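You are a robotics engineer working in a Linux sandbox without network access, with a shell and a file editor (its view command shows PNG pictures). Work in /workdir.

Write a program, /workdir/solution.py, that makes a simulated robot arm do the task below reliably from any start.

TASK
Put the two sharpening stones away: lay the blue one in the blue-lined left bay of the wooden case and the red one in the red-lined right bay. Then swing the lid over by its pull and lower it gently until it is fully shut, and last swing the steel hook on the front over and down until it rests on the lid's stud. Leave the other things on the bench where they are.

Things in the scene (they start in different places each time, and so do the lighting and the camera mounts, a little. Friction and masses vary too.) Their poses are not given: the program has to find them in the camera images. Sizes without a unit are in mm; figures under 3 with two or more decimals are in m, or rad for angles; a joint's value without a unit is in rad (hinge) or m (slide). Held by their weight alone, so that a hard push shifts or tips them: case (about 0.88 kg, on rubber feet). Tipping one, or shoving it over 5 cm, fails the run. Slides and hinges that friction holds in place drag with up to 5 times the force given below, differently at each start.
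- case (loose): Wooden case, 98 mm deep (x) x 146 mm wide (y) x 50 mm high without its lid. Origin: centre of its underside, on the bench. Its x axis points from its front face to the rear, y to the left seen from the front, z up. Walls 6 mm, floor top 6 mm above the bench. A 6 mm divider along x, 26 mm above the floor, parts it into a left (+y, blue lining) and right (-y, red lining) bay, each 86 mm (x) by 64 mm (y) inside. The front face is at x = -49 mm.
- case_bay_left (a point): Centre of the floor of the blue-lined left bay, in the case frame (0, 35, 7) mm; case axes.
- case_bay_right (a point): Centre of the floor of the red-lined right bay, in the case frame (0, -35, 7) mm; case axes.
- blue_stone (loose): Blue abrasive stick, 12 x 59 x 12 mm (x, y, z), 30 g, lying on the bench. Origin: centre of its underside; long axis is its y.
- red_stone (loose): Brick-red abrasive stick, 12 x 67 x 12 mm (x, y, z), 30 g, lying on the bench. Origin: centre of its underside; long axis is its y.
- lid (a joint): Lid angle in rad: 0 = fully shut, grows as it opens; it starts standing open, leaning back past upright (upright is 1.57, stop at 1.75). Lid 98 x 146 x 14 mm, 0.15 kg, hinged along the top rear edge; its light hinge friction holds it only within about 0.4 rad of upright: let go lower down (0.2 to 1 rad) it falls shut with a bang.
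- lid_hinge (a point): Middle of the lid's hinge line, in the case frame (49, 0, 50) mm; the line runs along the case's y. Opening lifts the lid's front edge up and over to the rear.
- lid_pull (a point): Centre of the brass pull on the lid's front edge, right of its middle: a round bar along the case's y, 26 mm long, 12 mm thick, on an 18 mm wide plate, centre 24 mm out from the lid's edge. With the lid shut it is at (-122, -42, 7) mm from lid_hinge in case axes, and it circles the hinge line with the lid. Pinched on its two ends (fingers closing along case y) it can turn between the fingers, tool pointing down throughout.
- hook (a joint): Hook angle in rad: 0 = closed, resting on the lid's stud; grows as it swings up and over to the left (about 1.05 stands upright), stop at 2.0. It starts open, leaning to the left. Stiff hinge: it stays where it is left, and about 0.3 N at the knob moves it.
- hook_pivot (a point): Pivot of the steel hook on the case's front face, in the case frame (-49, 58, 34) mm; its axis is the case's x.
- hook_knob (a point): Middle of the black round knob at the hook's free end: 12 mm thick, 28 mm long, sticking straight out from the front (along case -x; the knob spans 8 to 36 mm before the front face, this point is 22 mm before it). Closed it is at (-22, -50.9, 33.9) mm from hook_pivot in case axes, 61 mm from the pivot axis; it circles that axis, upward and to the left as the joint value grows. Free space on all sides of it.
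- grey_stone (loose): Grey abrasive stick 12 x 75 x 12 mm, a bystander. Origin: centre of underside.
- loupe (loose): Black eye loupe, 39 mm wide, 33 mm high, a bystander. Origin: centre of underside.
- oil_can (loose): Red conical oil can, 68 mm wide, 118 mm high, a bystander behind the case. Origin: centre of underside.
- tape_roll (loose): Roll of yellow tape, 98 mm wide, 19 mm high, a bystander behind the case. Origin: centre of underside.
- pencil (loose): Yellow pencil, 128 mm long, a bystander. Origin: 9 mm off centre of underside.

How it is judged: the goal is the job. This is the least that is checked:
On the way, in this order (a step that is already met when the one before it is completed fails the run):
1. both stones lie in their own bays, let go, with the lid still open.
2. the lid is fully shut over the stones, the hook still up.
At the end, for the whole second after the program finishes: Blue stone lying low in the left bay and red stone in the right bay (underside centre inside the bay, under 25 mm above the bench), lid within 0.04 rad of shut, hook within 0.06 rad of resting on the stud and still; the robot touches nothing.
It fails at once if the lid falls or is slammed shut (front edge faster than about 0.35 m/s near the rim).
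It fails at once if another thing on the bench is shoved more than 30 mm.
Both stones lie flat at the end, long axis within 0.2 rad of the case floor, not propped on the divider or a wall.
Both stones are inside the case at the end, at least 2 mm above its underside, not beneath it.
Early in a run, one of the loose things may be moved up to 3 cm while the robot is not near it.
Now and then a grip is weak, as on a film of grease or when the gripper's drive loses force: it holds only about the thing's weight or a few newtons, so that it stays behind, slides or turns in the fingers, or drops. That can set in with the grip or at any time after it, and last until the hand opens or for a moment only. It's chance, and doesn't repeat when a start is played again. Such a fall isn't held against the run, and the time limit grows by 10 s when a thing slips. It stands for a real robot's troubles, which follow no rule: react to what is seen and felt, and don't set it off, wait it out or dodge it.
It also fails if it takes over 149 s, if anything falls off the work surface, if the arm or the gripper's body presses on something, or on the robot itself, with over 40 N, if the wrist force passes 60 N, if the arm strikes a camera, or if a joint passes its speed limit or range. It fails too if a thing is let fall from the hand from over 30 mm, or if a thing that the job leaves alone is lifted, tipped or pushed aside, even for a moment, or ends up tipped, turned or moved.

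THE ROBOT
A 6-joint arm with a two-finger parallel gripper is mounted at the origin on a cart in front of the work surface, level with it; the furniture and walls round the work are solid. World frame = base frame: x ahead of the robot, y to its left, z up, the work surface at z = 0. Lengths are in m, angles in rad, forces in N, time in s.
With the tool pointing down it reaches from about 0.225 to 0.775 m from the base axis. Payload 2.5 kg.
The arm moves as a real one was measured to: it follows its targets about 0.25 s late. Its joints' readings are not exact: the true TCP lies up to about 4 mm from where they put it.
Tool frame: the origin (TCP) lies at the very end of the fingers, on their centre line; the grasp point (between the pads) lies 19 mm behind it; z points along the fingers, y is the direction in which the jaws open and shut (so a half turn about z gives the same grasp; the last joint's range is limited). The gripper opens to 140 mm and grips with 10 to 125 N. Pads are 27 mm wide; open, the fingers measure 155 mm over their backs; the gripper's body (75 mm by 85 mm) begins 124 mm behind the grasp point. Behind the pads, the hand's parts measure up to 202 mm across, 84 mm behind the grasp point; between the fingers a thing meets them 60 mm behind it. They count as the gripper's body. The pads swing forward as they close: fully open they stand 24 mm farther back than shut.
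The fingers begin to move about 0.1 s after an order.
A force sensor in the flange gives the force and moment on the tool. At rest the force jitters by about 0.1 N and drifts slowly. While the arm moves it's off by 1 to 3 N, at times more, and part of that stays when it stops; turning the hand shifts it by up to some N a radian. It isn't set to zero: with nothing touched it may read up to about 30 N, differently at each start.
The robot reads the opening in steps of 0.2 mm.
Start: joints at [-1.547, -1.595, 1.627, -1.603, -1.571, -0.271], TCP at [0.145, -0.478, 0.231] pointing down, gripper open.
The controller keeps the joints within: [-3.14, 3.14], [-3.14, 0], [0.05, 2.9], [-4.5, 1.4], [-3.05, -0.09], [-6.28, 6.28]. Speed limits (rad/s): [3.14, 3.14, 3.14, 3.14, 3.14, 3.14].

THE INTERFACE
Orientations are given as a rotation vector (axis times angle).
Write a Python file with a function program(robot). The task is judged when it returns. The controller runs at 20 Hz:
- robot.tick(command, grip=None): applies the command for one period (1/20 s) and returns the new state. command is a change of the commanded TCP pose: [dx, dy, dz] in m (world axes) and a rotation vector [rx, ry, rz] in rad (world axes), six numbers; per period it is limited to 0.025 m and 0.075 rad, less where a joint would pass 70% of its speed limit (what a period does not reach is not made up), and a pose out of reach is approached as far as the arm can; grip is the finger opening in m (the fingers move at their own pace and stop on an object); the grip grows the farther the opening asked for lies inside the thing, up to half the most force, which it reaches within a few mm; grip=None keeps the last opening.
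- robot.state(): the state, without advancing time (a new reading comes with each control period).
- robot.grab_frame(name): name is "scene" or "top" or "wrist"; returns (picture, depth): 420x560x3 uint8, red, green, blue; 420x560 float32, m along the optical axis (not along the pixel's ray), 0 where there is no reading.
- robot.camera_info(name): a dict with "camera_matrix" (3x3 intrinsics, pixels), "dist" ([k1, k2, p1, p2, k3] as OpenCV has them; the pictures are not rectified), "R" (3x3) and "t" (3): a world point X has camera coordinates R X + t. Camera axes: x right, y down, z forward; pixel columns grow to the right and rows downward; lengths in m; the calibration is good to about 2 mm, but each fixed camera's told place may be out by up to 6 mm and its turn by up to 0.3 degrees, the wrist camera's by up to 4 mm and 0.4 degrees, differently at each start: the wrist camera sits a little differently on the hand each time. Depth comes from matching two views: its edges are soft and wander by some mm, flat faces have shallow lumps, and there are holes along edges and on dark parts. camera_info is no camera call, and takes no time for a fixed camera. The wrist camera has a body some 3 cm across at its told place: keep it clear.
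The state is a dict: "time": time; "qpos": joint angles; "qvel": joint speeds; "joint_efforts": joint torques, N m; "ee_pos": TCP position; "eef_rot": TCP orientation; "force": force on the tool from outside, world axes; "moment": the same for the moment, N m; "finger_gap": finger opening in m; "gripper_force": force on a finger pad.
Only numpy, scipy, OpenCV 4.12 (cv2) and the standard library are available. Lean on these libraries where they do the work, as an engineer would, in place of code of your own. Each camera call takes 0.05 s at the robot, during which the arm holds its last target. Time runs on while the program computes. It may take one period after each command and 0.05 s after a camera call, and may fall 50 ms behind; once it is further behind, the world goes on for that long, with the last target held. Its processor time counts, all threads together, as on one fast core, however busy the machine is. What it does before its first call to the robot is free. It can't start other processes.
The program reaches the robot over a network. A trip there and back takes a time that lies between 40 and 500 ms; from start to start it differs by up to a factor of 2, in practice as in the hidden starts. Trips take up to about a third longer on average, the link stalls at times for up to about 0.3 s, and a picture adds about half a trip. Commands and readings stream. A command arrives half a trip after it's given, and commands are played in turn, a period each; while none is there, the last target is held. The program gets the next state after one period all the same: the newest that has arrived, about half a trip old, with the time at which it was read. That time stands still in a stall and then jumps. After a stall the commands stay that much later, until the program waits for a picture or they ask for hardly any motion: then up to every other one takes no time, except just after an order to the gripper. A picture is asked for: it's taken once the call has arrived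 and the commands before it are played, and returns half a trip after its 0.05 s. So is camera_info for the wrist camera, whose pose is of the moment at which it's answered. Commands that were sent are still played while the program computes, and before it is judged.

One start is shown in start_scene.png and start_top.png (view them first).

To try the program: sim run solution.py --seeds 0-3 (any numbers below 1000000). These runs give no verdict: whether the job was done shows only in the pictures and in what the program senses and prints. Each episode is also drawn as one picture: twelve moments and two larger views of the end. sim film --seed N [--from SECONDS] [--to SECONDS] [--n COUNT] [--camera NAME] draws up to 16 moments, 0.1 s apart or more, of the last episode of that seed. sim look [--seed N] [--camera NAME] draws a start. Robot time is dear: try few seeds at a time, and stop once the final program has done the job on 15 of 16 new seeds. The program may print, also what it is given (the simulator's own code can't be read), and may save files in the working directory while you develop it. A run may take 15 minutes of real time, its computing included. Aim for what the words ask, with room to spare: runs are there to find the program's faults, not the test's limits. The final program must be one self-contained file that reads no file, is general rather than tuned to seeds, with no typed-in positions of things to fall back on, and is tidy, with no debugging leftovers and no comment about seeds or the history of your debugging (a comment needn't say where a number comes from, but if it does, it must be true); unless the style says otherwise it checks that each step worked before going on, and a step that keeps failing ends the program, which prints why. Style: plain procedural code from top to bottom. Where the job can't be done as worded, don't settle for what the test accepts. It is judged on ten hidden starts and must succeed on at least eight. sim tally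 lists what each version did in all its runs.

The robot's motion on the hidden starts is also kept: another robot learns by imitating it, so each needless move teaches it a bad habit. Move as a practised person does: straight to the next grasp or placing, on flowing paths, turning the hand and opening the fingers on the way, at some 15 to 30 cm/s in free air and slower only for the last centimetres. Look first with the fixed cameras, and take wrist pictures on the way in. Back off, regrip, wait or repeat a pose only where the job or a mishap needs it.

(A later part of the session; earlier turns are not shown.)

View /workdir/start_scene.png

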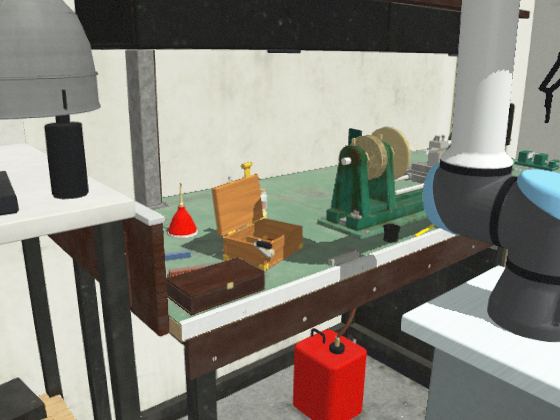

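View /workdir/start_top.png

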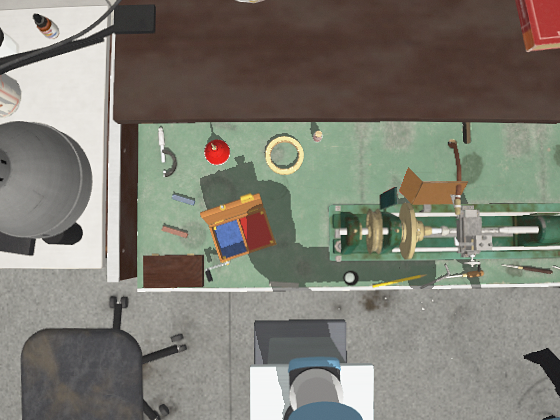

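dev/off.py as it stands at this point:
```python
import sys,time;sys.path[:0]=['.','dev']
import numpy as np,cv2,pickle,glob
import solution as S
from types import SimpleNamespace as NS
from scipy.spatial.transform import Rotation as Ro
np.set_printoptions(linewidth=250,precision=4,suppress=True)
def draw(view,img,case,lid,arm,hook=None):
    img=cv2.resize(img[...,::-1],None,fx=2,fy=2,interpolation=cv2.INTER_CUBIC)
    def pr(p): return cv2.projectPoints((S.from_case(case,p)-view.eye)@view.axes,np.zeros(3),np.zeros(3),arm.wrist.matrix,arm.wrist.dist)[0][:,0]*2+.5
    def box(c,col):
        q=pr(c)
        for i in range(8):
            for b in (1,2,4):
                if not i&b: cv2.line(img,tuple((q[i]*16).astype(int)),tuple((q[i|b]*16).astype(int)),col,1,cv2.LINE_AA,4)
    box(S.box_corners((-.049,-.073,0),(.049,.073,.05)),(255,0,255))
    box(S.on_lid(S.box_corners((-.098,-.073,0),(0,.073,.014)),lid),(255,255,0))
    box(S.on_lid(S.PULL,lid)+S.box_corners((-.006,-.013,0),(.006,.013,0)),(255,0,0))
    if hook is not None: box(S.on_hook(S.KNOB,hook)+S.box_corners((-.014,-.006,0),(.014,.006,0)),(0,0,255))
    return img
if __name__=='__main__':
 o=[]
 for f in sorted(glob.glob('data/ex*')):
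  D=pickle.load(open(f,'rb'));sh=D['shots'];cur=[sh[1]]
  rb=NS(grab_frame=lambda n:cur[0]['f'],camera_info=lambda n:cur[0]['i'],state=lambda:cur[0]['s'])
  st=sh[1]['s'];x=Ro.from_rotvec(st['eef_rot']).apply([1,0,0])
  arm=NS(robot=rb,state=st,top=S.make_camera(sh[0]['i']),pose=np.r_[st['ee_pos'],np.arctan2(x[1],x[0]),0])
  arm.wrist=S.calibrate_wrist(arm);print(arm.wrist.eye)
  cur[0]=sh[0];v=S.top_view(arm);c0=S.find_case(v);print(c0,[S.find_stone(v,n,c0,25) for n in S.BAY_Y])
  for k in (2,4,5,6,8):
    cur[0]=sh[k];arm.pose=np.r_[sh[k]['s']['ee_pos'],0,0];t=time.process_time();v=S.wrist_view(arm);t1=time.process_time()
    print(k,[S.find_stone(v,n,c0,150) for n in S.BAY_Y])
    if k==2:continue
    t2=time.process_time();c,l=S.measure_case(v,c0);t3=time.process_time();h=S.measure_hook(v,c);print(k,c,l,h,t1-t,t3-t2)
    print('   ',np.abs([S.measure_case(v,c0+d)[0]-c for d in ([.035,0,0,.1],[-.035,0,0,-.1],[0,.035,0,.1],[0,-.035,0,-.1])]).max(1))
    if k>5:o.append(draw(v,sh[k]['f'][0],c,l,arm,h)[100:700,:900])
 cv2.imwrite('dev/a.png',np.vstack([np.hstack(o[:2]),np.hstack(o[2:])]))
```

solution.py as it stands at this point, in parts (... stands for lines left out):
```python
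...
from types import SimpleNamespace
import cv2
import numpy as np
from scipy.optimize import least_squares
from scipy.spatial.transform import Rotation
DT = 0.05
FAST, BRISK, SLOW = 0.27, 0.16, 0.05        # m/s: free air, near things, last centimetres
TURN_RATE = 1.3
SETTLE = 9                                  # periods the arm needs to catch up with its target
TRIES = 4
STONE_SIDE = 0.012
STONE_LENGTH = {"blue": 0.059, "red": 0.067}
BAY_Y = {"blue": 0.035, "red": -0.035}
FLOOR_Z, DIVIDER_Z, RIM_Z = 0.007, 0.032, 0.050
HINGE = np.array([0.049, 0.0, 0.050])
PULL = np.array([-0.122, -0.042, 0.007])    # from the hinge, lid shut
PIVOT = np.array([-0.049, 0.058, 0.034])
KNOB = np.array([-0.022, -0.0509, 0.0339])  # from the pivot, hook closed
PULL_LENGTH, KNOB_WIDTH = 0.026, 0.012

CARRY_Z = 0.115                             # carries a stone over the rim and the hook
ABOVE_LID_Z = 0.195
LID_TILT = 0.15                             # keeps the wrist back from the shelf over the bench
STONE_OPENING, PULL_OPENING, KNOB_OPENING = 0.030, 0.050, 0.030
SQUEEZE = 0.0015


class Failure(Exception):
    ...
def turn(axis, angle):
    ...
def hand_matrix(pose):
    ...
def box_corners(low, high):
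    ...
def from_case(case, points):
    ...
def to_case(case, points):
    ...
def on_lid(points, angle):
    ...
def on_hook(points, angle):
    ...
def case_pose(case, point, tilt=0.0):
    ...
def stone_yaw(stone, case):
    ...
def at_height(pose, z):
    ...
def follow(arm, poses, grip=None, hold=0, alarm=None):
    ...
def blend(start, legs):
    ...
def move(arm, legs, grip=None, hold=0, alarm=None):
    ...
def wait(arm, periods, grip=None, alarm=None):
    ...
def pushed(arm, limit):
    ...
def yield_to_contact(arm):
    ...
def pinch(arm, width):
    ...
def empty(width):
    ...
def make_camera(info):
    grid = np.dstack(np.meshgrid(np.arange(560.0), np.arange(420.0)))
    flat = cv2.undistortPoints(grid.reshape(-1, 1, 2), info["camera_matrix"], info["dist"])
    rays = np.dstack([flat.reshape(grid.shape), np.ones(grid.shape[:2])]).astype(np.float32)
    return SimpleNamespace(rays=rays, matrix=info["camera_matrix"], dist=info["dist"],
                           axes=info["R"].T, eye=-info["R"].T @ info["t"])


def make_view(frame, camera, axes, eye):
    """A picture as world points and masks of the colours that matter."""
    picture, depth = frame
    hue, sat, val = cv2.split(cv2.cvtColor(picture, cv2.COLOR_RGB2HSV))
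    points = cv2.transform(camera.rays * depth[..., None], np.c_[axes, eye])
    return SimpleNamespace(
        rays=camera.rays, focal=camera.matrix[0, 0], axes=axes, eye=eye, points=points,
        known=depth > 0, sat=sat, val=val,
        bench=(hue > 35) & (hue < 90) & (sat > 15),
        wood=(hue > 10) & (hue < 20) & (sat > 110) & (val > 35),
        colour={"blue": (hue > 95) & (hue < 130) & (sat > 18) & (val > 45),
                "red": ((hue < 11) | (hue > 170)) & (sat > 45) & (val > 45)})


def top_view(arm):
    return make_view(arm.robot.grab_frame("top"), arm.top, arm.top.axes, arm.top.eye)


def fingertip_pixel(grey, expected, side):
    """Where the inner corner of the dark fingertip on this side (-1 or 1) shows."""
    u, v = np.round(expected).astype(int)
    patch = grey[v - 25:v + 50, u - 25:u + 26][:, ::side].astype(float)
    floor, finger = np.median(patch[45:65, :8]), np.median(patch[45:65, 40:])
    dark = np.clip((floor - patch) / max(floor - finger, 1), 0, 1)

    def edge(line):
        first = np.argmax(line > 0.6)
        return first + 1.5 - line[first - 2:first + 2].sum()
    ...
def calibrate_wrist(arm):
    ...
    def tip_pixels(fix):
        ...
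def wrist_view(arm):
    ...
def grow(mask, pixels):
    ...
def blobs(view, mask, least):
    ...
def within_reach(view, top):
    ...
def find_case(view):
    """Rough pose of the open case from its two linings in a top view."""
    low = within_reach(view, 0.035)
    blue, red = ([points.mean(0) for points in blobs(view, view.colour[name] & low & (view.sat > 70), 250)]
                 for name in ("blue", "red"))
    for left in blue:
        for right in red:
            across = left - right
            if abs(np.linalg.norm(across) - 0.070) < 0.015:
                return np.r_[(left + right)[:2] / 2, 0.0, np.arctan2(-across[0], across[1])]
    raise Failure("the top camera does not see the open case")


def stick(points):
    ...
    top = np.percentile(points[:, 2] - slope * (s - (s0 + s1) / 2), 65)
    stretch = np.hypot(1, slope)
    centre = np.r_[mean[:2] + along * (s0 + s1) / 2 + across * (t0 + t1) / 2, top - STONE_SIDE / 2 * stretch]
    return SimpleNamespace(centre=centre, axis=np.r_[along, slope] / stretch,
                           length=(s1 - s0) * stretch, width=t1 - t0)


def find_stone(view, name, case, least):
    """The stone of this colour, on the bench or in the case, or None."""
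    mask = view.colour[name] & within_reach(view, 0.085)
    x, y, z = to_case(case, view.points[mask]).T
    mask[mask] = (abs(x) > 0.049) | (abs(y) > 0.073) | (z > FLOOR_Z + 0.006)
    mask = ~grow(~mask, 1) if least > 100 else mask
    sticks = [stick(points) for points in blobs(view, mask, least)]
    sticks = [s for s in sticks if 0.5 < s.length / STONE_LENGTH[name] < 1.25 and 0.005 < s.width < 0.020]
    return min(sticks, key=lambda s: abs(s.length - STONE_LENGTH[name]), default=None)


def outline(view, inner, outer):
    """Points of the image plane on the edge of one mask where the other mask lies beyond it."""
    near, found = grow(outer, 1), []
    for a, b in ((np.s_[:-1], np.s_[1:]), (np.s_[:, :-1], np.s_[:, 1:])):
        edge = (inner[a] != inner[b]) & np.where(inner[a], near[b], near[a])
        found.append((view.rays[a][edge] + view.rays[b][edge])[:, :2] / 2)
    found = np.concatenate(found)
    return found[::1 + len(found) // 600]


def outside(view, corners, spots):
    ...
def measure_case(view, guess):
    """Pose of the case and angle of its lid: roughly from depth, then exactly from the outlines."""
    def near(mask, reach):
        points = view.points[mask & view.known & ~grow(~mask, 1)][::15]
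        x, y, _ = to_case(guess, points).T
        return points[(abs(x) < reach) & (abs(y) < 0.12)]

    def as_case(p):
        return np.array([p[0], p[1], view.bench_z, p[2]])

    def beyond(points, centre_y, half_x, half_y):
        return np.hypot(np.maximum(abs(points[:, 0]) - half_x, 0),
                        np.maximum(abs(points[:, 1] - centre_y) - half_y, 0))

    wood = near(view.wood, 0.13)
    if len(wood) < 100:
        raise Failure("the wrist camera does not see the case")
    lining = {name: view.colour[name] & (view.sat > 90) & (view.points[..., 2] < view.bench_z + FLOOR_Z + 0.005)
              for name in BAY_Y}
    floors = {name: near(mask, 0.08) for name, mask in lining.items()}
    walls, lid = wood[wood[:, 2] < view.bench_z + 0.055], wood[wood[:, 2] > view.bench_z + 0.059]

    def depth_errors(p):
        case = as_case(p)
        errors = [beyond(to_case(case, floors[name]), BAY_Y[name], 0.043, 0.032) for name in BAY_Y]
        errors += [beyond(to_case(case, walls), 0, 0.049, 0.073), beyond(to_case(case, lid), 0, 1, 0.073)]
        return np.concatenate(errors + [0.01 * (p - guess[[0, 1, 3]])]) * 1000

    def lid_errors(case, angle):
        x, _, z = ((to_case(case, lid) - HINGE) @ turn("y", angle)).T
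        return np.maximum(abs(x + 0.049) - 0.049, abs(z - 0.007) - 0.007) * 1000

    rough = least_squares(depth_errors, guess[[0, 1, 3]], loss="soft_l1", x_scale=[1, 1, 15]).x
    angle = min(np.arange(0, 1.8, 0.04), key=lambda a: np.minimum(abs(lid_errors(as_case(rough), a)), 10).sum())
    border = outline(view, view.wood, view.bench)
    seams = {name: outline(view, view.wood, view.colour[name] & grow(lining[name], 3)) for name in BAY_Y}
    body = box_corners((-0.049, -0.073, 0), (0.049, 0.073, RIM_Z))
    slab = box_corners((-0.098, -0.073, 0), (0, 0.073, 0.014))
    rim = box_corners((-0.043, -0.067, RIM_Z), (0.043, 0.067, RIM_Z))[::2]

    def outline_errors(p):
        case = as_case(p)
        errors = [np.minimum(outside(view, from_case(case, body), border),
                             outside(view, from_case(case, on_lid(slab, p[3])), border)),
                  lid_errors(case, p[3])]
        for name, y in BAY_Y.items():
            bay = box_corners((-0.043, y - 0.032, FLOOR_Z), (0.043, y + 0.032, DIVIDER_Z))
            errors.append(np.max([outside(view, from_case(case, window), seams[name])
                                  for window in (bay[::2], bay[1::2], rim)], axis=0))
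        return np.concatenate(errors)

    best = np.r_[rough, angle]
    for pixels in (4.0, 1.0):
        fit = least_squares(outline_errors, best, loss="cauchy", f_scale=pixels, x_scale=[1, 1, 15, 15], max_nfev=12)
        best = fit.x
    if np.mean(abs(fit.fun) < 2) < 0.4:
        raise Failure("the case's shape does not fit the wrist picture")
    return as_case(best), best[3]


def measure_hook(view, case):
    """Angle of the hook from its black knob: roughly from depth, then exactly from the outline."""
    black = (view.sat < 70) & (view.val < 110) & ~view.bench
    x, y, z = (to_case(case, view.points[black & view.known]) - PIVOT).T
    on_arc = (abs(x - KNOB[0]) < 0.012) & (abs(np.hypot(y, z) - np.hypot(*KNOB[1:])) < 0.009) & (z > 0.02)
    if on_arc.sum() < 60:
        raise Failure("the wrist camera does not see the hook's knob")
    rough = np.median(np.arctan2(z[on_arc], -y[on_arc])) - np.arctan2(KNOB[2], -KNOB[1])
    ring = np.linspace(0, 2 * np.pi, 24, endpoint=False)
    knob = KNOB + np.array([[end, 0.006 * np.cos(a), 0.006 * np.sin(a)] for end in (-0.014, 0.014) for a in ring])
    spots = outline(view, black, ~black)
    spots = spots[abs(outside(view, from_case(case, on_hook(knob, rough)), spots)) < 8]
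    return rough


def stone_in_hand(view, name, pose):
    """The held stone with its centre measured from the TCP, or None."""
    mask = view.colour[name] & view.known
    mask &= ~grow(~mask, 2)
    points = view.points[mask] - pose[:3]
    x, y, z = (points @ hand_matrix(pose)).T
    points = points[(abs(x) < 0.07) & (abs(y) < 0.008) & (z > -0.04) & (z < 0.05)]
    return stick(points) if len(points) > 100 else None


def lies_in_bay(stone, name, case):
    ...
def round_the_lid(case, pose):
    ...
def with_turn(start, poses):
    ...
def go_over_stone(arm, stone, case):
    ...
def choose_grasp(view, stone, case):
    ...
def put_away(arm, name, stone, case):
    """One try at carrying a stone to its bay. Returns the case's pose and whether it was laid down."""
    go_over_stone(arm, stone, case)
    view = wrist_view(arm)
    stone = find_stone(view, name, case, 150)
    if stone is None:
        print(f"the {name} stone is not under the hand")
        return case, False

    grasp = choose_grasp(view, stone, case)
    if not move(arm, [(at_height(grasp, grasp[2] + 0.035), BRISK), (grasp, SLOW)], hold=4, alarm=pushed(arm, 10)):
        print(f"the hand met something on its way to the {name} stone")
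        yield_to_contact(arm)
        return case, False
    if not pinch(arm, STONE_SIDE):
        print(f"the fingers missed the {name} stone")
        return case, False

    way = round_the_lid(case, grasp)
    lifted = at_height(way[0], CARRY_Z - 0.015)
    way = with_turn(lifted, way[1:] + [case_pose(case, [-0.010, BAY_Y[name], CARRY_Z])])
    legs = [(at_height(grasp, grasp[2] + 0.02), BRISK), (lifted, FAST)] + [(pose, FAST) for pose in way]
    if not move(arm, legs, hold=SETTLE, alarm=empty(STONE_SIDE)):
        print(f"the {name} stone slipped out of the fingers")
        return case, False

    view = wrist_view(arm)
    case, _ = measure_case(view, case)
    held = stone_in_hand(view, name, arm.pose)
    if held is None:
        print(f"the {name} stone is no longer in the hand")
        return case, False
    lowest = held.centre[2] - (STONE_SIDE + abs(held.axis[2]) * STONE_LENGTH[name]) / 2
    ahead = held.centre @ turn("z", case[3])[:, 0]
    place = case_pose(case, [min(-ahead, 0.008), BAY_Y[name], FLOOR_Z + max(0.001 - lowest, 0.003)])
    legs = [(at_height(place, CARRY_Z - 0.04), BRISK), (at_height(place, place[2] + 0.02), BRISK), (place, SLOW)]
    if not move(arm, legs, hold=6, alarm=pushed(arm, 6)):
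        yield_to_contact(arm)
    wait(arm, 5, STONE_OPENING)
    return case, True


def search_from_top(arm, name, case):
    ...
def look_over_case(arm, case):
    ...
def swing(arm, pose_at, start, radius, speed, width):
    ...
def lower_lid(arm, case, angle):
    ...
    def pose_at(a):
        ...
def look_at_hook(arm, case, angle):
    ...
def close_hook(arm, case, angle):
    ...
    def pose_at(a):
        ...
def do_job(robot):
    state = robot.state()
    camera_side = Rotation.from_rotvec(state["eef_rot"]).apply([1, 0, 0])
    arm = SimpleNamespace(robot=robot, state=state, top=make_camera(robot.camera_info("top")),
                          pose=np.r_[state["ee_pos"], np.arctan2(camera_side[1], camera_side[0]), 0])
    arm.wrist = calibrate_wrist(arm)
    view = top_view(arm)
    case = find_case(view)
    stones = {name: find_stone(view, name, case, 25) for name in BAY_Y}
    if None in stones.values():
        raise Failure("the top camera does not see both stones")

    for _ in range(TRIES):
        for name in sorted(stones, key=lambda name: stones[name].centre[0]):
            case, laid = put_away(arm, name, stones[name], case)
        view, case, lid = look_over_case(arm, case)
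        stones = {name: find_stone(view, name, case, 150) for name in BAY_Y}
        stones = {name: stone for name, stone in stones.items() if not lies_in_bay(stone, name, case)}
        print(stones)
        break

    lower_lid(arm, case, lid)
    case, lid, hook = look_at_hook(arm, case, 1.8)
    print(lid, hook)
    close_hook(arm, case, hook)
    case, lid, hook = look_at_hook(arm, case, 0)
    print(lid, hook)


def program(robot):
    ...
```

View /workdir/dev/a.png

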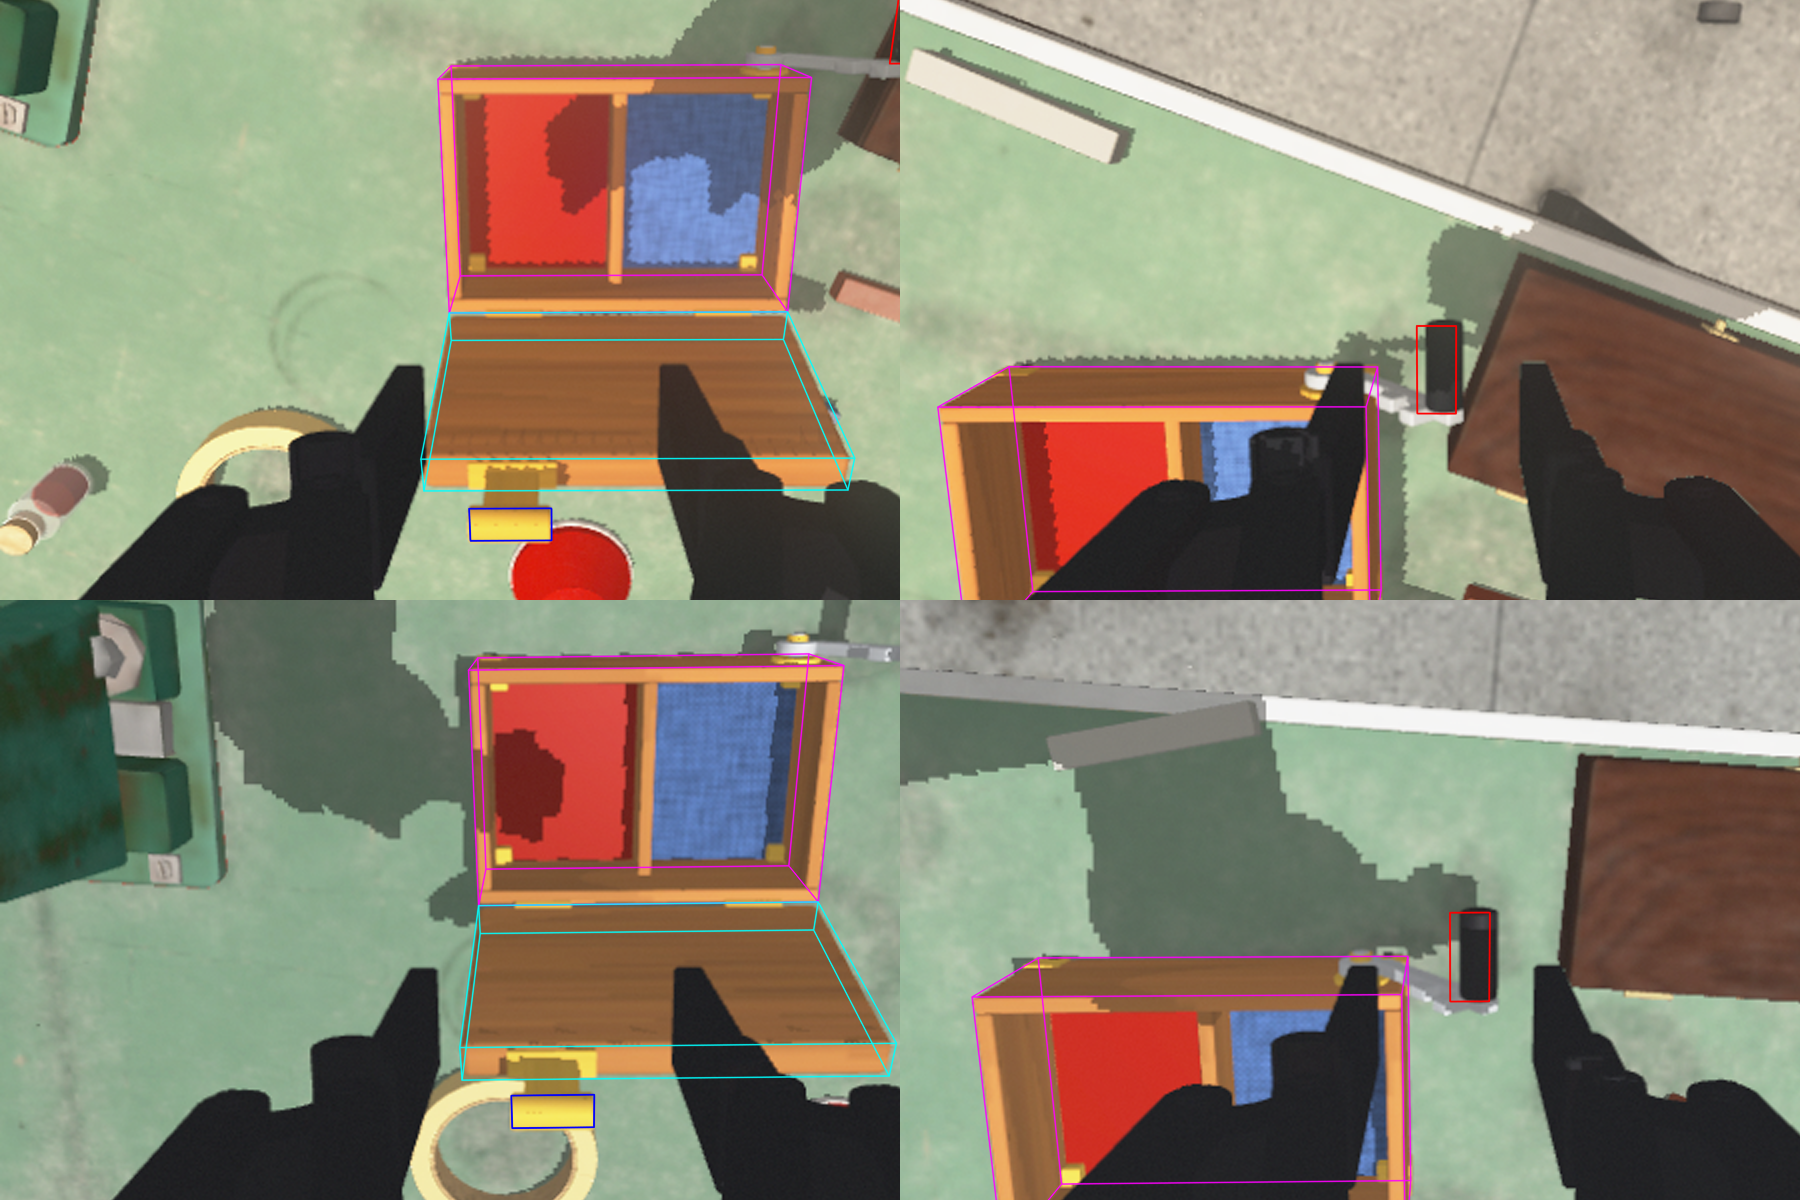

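```bash
cd /workdir; cat > dev/col.py <<'E'
import sys;sys.path[:0]=['.','dev']
import numpy as np,cv2,pickle,glob
np.set_printoptions(linewidth=250,precision=2,suppress=True)
o=[]
for k in range(6,30):
    im=cv2.imread(f'data/top/{k}.png')[135:305,135:320,::-1].copy();h=cv2.cvtColor(im,cv2.COLOR_RGB2HSV)
    b=np.median(im[(h[...,0]>35)&(h[...,0]<90)&(h[...,1]>15)],0)
    f=im.astype(float);w=np.clip(f*(np.array([.82,1,.82])*b[1]/b),0,255).astype(np.uint8);h2=cv2.cvtColor(w,cv2.COLOR_RGB2HSV)
    r=[]
    for hh in (h,h2):
      for m in ((h2[...,0]>95)&(h2[...,0]<135)&(h2[...,1]>15)&(h2[...,2]>60),((h2[...,0]<11)|(h2[...,0]>170))&(h2[...,1]>45)):
        m=m.copy();m[:50]=0;m[118:]=0;m[:,75:]=0;m[:,:12]=0
        m=cv2.erode(m.astype(np.uint8),np.ones((2,2)))>0
        r.append(np.median(hh[m],0).astype(int))
      m=(h2[...,0]>10)&(h2[...,0]<20)&(h2[...,1]>110);r.append(np.median(hh[m],0).astype(int))
    print(k,b/b[1],*r)
D=pickle.load(open(sorted(glob.glob('data/ex*'))[0],'rb'))
im=D['shots'][2]['f'][0];h=cv2.cvtColor(im,cv2.COLOR_RGB2HSV);print(h[200,262:286].T,h[245,258:284].T,np.median(im[:100,150:250].reshape(-1,3),0))
E
python3 dev/col.py
```

```text
6 [0.86 1.   0.86] [109  44 173] [-9223372036854775808 -9223372036854775808 -9223372036854775808] [ 15 144 221] [101  46 165] [-9223372036854775808 -9223372036854775808 -9223372036854775808] [ 17 144 210]
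7 [0.86 1.   0.84] [110 126 170] [  7  95 178] [ 13 146  87] [108 129 165] [ 10  92 169] [ 15 144  83]
8 [0.88 1.   0.8 ] [109  25 188] [  9 107 217] [ 14 156 153] [104  46 191] [ 10  93 201] [ 16 147 142]
9 [0.86 1.   0.84] [109  41 180] [  8 105 131] [ 14 148  97] [103  47 176] [ 10 101 124] [ 16 144  92]
10 [0.88 1.   0.85] [109  34 165] [-9223372036854775808 -9223372036854775808 -9223372036854775808] [ 13 144 186] [ 99  43 159] [-9223372036854775808 -9223372036854775808 -9223372036854775808] [ 16 140 172]
11 [0.86 1.   0.85] [110  40 160] [  7  94 172] [ 14 144  98] [102  43 154] [  9  92 163] [ 16 143  93]
12 [0.85 1.   0.85] [109  44 183] [  8 101 165] [ 13 143  96] [102  45 176] [ 10 100 158] [ 15 143  92]
13 [0.86 1.   0.84] [107  41 170] [  8  95 170] [ 14 141 165] [102  44 165] [ 10  93 162] [ 16 139 158]
14 [0.88 1.   0.84] [110  37 170] [  7  97 187] [ 13 148 136] [102  46 165] [ 10  90 174] [ 15 144 127]
15 [0.87 1.   0.83] [107  36 192] [  8  93 212] [ 15 144 240] [101  45 188] [ 10  86 199] [ 17 139 226]
16 [0.85 1.   0.83] [108  44 187] [  8  97 201] [ 13 145 106] [104  50 184] [ 10  93 192] [ 15 143 101]
17 [0.89 1.   0.81] [108  21 147] [-9223372036854775808 -9223372036854775808 -9223372036854775808] [ 14 153 185] [101  44 149] [-9223372036854775808 -9223372036854775808 -9223372036854775808] [ 16 143 170]
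18 [0.87 1.   0.83] [108  37 161] [  8 100 173] [ 14 149 130] [102  46 158] [ 10  93 163] [ 16 145 122]
19 [0.87 1.   0.85] [109  38 166] [  8 114 203] [ 14 145 176] [101  44 160] [ 10 111 191] [ 16 142 165]
20 [0.86 1.   0.85] [108  40 157] [  7  98 135] [ 13 148 156] [101  44 151] [ 10  96 128] [ 14 147 148]
21 [0.86 1.   0.85] [109  40 176] [-9223372036854775808 -9223372036854775808 -9223372036854775808] [ 14 145 228] [101  44 169] [-9223372036854775808 -9223372036854775808 -9223372036854775808] [ 16 144 216]
22 [0.87 1.   0.83] [110  37 196] [  7 100 216] [ 13 152 130] [103  46 192] [  9  93 202] [ 14 147 122]
23 [0.87 1.   0.82] [110  31 149] [  8 109 103] [ 14 149 106] [103  43 148] [  9 103  97] [ 15 144 100]
24 [0.86 1.   0.85] [110  43 189] [  7 104  80] [ 14 143 171] [103  45 181] [ 10 103  75] [ 16 142 162]
25 [0.87 1.   0.85] [108  37 166] [  7  88 182] [ 14 134 143] [100  43 160] [ 10  84 171] [ 16 131 134]
26 [0.85 1.   0.86] [109  46 177] [  7  88 189] [ 15 135 131] [101  44 168] [ 10  89 181] [ 17 136 125]
27 [0.86 1.   0.84] [108  40 163] [  8 115  79] [ 13 146 100] [102  45 159] [  9 111  75] [ 15 143  95]
28 [0.85 1.   0.87] [111  66 180] [  7  92 186] [ 14 144 101] [105  61 169] [ 10  96 180] [ 15 147  97]
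29 [0.88 1.   0.83] [110  35 165] [  8 106 182] [ 13 143 107] [102  46 162] [ 10  98 170] [ 15 137 100]
[[ 48  54 101 107 107 108 108 109 108 107 105 105 108 106 108 109 108 108 109 106  99  52  47  48]
 [ 48  32  27  23  20  22  19  20  19  20  23  23  17  16  19  16  17  22  16  16  18  33  47  46]
 [181 159 152 174 176 177 176 177 175 176 175 175 175 176 176 176 176 176 175 174 145 139 158 151]] [[ 48  47  51  83 109 113 107 111 107 110 110 107 107 107 105 108 111 108 110 111 109 103  54  48  47  46]
 [ 45  42  40  23  26  21  21  16  21  21  21  16  21  16  19  23  25  22  22  23  26  23  36  45  47  49]
 [113 114 108  99 107 110 109 109 109 110 110 109 111 109 110 146 176 174 176 176 170 133 107 114 152 184]] [167. 183. 148.]
numpy/_core/fromnumeric.py:3860: RuntimeWarning: Mean of empty slice.
  return _methods._mean(a, axis=axis, dtype=dtype,
numpy/_core/_methods.py:136: RuntimeWarning: invalid value encountered in divide
  ret = um.true_divide(
/workdir/dev/col.py:14: RuntimeWarning: invalid value encountered in cast
  r.append(np.median(hh[m],0).astype(int))
```

```bash
cd /workdir; python3 - <<'E'
import re
s=open('solution.py').read()
a=s.index('def make_view');b=s.index('def top_view')
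s=s[:a]+'''def make_view(frame, camera, axes, eye):
    """A picture as world points and masks of the colours that matter, white-balanced on the green bench."""
    picture, depth = frame
    sample = np.ascontiguousarray(picture[::4, ::4])
    green = cv2.inRange(cv2.cvtColor(sample, cv2.COLOR_RGB2HSV), (35, 15, 60), (90, 100, 250)) > 0
    if green.sum() < 200:
        raise Failure("the camera does not see the bench")
    tint = np.median(sample[green] / sample[green][:, 1:2], axis=0)
    picture = cv2.transform(picture, np.diag(BENCH_TINT / tint))
    hue, sat, val = cv2.split(cv2.cvtColor(picture, cv2.COLOR_RGB2HSV))
    blue = (hue > 95) & (hue < 130) & (val > 40)
    return SimpleNamespace(
        rays=camera.rays, focal=camera.matrix[0, 0], axes=axes, eye=eye, known=depth > 0,
        points=cv2.transform(camera.rays * depth[..., None], np.c_[axes, eye]),
        bench=(hue > 35) & (hue < 90) & (sat > 15) & (val > 40),
        wood=(hue > 9) & (hue < 20) & (sat > 115) & (val > 35),
        dull=(sat < 70) & (val < 110),
        lining={"blue": blue & (sat > 85), "red": ((hue < 6) | (hue > 170)) & (sat > 85) & (val > 40)},
        stone={"blue": blue & (sat > 20) & (sat < 80),
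               "red": (hue > 3) & (hue < 12) & (sat > 50) & (sat < 122) & (val > 40)})


'''+s[b:]
s=s.replace('''PULL_LENGTH, KNOB_WIDTH = 0.026, 0.012
''','''PULL_LENGTH, KNOB_WIDTH = 0.026, 0.012
BENCH_TINT = np.array([0.86, 1.0, 0.85])    # red : green : blue in neutral light
''')
s=s.replace("view.colour[name] & low & (view.sat > 70)","view.lining[name] & low")
a=s.index('def find_stone');b=s.index('def outline(')
s=s[:a]+'''def find_stone(view, name, case, close_up):
    """The stone of this colour, or None. Only a close-up tells it apart in or on the case."""
    mask = view.stone[name] & within_reach(view, 0.085)
    x, y, z = to_case(case, view.points[mask]).T
    if close_up:
        mask[mask] = np.where((abs(x) < 0.043) & (abs(y) < 0.067), z > FLOOR_Z + 0.003, True)
        mask = ~grow(~mask, 1)
    else:
        mask[mask] = (abs(x) > 0.052) | (abs(y) > 0.076)
    sticks = [stick(points) for points in blobs(view, mask, 150 if close_up else 30)]
    sticks = [s for s in sticks if 0.5 < s.length / STONE_LENGTH[name] < 1.2 and 0.006 < s.width < 0.018]
    return min(sticks, default=None,
               key=lambda s: abs(s.length - STONE_LENGTH[name]) + abs(s.centre[2] - STONE_SIDE / 2))


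'''+s[b:]
s=s.replace('''    lining = {name: view.colour[name] & (view.sat > 90) & (view.points[..., 2] < view.bench_z + FLOOR_Z + 0.005)
              for name in BAY_Y}
    floors = {name: near(mask, 0.08) for name, mask in lining.items()}
''','''    low = view.points[..., 2] < view.bench_z + FLOOR_Z + 0.005
    floors = {name: near(view.lining[name] & low, 0.08) for name in BAY_Y}
''')
s=s.replace("view.colour[name] & grow(lining[name], 3)","view.lining[name]")
a=s.index('    black = (view.sat');b=s.index('def stone_in_hand')
s=s[:a]+'''    surface = view.points[view.dull & view.known]
    ray = surface - view.eye
    core = surface + 0.0047 * ray / np.linalg.norm(ray, axis=1)[:, None]
    x, y, z = (to_case(case, core) - PIVOT).T
    on_arc = (abs(x - KNOB[0]) < 0.012) & (abs(np.hypot(y, z) - np.hypot(*KNOB[1:])) < 0.008) & (z > 0.02)
    if on_arc.sum() < 60:
        raise Failure("the wrist camera does not see the hook's knob")
    rough = np.median(np.arctan2(z[on_arc], -y[on_arc])) - np.arctan2(KNOB[2], -KNOB[1])

    ring = np.linspace(0, 2 * np.pi, 24, endpoint=False)
    knob = KNOB + [[end, 0.006 * np.cos(a), 0.006 * np.sin(a)] for end in (-0.03, 0.03) for a in ring]
    black = view.dull & ~view.bench
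    along = to_case(case, view.points.reshape(-1, 3))[:, 0].reshape(black.shape) - PIVOT[0] - KNOB[0]
    spots = outline(view, black, ~black & grow(black & (abs(along) < 0.010), 1))

    def errors(p):
        return outside(view, from_case(case, on_hook(knob, p[0])), spots) - p[1]

    spots = spots[abs(errors([rough, 0])) < 5]
    if len(spots) < 20:
        return rough
    print('hook rough', rough, len(spots))
    return least_squares(lambda p: np.r_[errors(p), p[1], 30 * (p[0] - rough)], [rough, 0], loss="cauchy").x[0]


'''+s[b:]
s=s.replace("mask = view.colour[name] & view.known","mask = view.stone[name] & view.known")
s=s.replace("case, 150)","case, close_up=True)").replace("case, 25)","case, close_up=False)")
s=s.replace("    if np.mean(abs(fit.fun) < 2)","    view.dbg = fit, border, seams, len(lid)\n    if np.mean(abs(fit.fun) < 2)")
open('solution.py','w').write(s)
s=open('dev/off.py').read()
s=s.replace("c0,25","c0,False").replace("c0,150","c0,True")
s=s.replace("    print('   ',np.abs","    #").replace("    if k>5:o.append(draw(v,sh[k]['f'][0],c,l,arm,h)[100:700,:900])","""    im=draw(v,sh[k]['f'][0],c,l,arm,h)//2;fit,b,se,nl=v.dbg;r=np.r_[fit.fun[:len(b)],fit.fun[len(b)+nl:]];sp=np.r_[b,se['blue'],se['red']];print(np.percentile(fit.fun[len(b):len(b)+nl],[50,90]))
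    q=cv2.projectPoints(np.c_[sp,np.ones(len(sp))],np.zeros(3),np.zeros(3),arm.wrist.matrix,arm.wrist.dist)[0][:,0]*2
    col=cv2.applyColorMap(np.clip(r*64+128,0,255).astype(np.uint8),cv2.COLORMAP_JET)[:,0]
    for p,cc in zip(q,col):cv2.circle(im,tuple(p.astype(int)),2,cc.tolist(),-1)
    if k<8:o.append(cv2.resize(im[100:840,100:1000],None,fx=.7,fy=.7))""").replace("o[:2]","o[:3]").replace("o[2:]","o[3:]")
open('dev/off.py','w').write(s)
E
OPENBLAS_NUM_THREADS=1 python3 dev/off.py
```

View /workdir/dev/a.png

```text
[ 0.0755  0.003  -0.224 ]
[0.4865 0.1959 0.     0.3605] [namespace(centre=array([0.5708, 0.3342, 0.0028]), axis=array([0.0727, 0.9955, 0.0608]), length=np.float64(0.05757849870095125), width=np.float64(0.011035089574249302)), namespace(centre=array([0.4972, 0.3465, 0.0038]), axis=array([-0.0274,  0.9982, -0.0525]), length=np.float64(0.06491911458820698), width=np.float64(0.010859387296283024))]
2 [namespace(centre=array([0.5666, 0.3063, 0.005 ]), axis=array([0.073 , 0.9973, 0.0124]), length=np.float64(0.05601574765793842), width=np.float64(0.0099543558307489)), namespace(centre=array([0.503 , 0.3392, 0.005 ]), axis=array([-0.0441,  0.999 , -0.0066]), length=np.float64(0.04212912449895636), width=np.float64(0.010198946830650351))]
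4 [None, namespace(centre=array([0.4997, 0.352 , 0.005 ]), axis=array([0.1381, 0.9878, 0.0715]), length=np.float64(0.03758805685476723), width=np.float64(0.010312980933802209))]
hook rough 1.7562291939774581 161
4 [ 0.4911  0.1861 -0.0011  0.3595] 1.734942078580827 1.7711912304681732 0.01727998399999997 0.14823955199999994
[0.1353 1.7113]
5 [None, namespace(centre=array([0.5022, 0.3368, 0.0056]), axis=array([-0.0094,  0.9998,  0.0202]), length=np.float64(0.06509860870595861), width=np.float64(0.010379749991400313))]
hook rough 1.740734952181427 114
5 [ 0.4917  0.1857 -0.001   0.3433] 1.7243484796887918 1.7465694286281126 0.03785095500000013 0.16039327299999995
[0.028  1.1541]
6 [None, namespace(centre=array([0.5028, 0.3369, 0.0063]), axis=array([-0.0125,  0.9998,  0.0147]), length=np.float64(0.06445072258495203), width=np.float64(0.009450590599690348))]
hook rough 1.746233913277764 109
6 [ 0.492   0.1864 -0.0005  0.3468] 1.729483605667329 1.7438140772631565 0.021392236999999925 0.1618395079999999
[0.0582 0.9107]
8 [None, namespace(centre=array([0.4095, 0.3512, 0.0302]), axis=array([-0.1354,  0.9908, -0.0006]), length=np.float64(0.05721004276970558), width=np.float64(0.017156270839156718))]
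hook rough 1.7388214839159615 41
8 [ 0.4908  0.1864 -0.0011  0.3463] 1.7031516633322301 1.7526096520049426 0.014147039999999889 0.10590053200000016
[0.0789 1.5838]
[ 0.0763 -0.0005 -0.2234]
[0.4984 0.1474 0.     0.0726] [namespace(centre=array([0.579 , 0.3582, 0.0068]), axis=array([-0.1511,  0.988 ,  0.0312]), length=np.float64(0.05914199464557532), width=np.float64(0.011591093265589455)), namespace(centre=array([0.5118, 0.3563, 0.0072]), axis=array([ 0.347 ,  0.9367, -0.0459]), length=np.float64(0.06572824371172198), width=np.float64(0.01078718369914122))]
2 [namespace(centre=array([0.5851, 0.3696, 0.0046]), axis=array([-0.1539,  0.9881, -0.0077]), length=np.float64(0.05568342939815832), width=np.float64(0.010163126716513317)), namespace(centre=array([0.5079, 0.3531, 0.0046]), axis=array([ 0.3448,  0.9387, -0.0059]), length=np.float64(0.05666254013475089), width=np.float64(0.009475453183760137))]
4 [namespace(centre=array([0.5859, 0.3682, 0.0052]), axis=array([-0.149 ,  0.9888, -0.0012]), length=np.float64(0.05609197295480627), width=np.float64(0.009597669312592911)), namespace(centre=array([0.5097, 0.3556, 0.0052]), axis=array([ 0.3457,  0.9383, -0.0066]), length=np.float64(0.0627956388141295), width=np.float64(0.009422888404151022))]
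hook rough 1.7028564959330497 91
4 [ 0.4945  0.1454 -0.0015  0.0743] 1.7226224638909267 1.7197411491562733 0.013998630000000123 0.08791836500000016
[0.1273 1.5462]
5 [None, namespace(centre=array([0.3994, 0.2793, 0.0276]), axis=array([-0.9749, -0.1318, -0.1796]), length=np.float64(0.07985257914590096), width=np.float64(0.016653616066156892))]
hook rough 1.6983700103251713 105
5 [ 0.4951  0.1447 -0.0014  0.0664] 1.7169746435323403 1.7270833512733519 0.0206348580000002 0.1539595420000004
[0.0926 1.1733]
6 [namespace(centre=array([0.588 , 0.364 , 0.0054]), axis=array([-0.1521,  0.9883,  0.0113]), length=np.float64(0.045878079268928486), width=np.float64(0.01078888513217454)), namespace(centre=array([0.5075, 0.3474, 0.0055]), axis=array([0.3589, 0.9333, 0.0053]), length=np.float64(0.04464488492512089), width=np.float64(0.00910136249273684))]
hook rough 1.7069522622364899 120
6 [ 0.4957  0.145  -0.0011  0.0647] 1.720492612113083 1.7428280445874798 0.016209726000000035 0.10265823499999982
[0.0077 0.7511]
8 [None, namespace(centre=array([0.3604, 0.3868, 0.0287]), axis=array([-0.0677,  0.9919, -0.107 ]), length=np.float64(0.04547446553663954), width=np.float64(0.0061787906484468925))]
hook rough 1.6937597208788084 24
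8 [ 0.4943  0.1453 -0.0014  0.0638] 1.7136970570489884 1.7014250918924119 0.015669884000000245 0.11798029199999993
[0.0581 4.8115]
```

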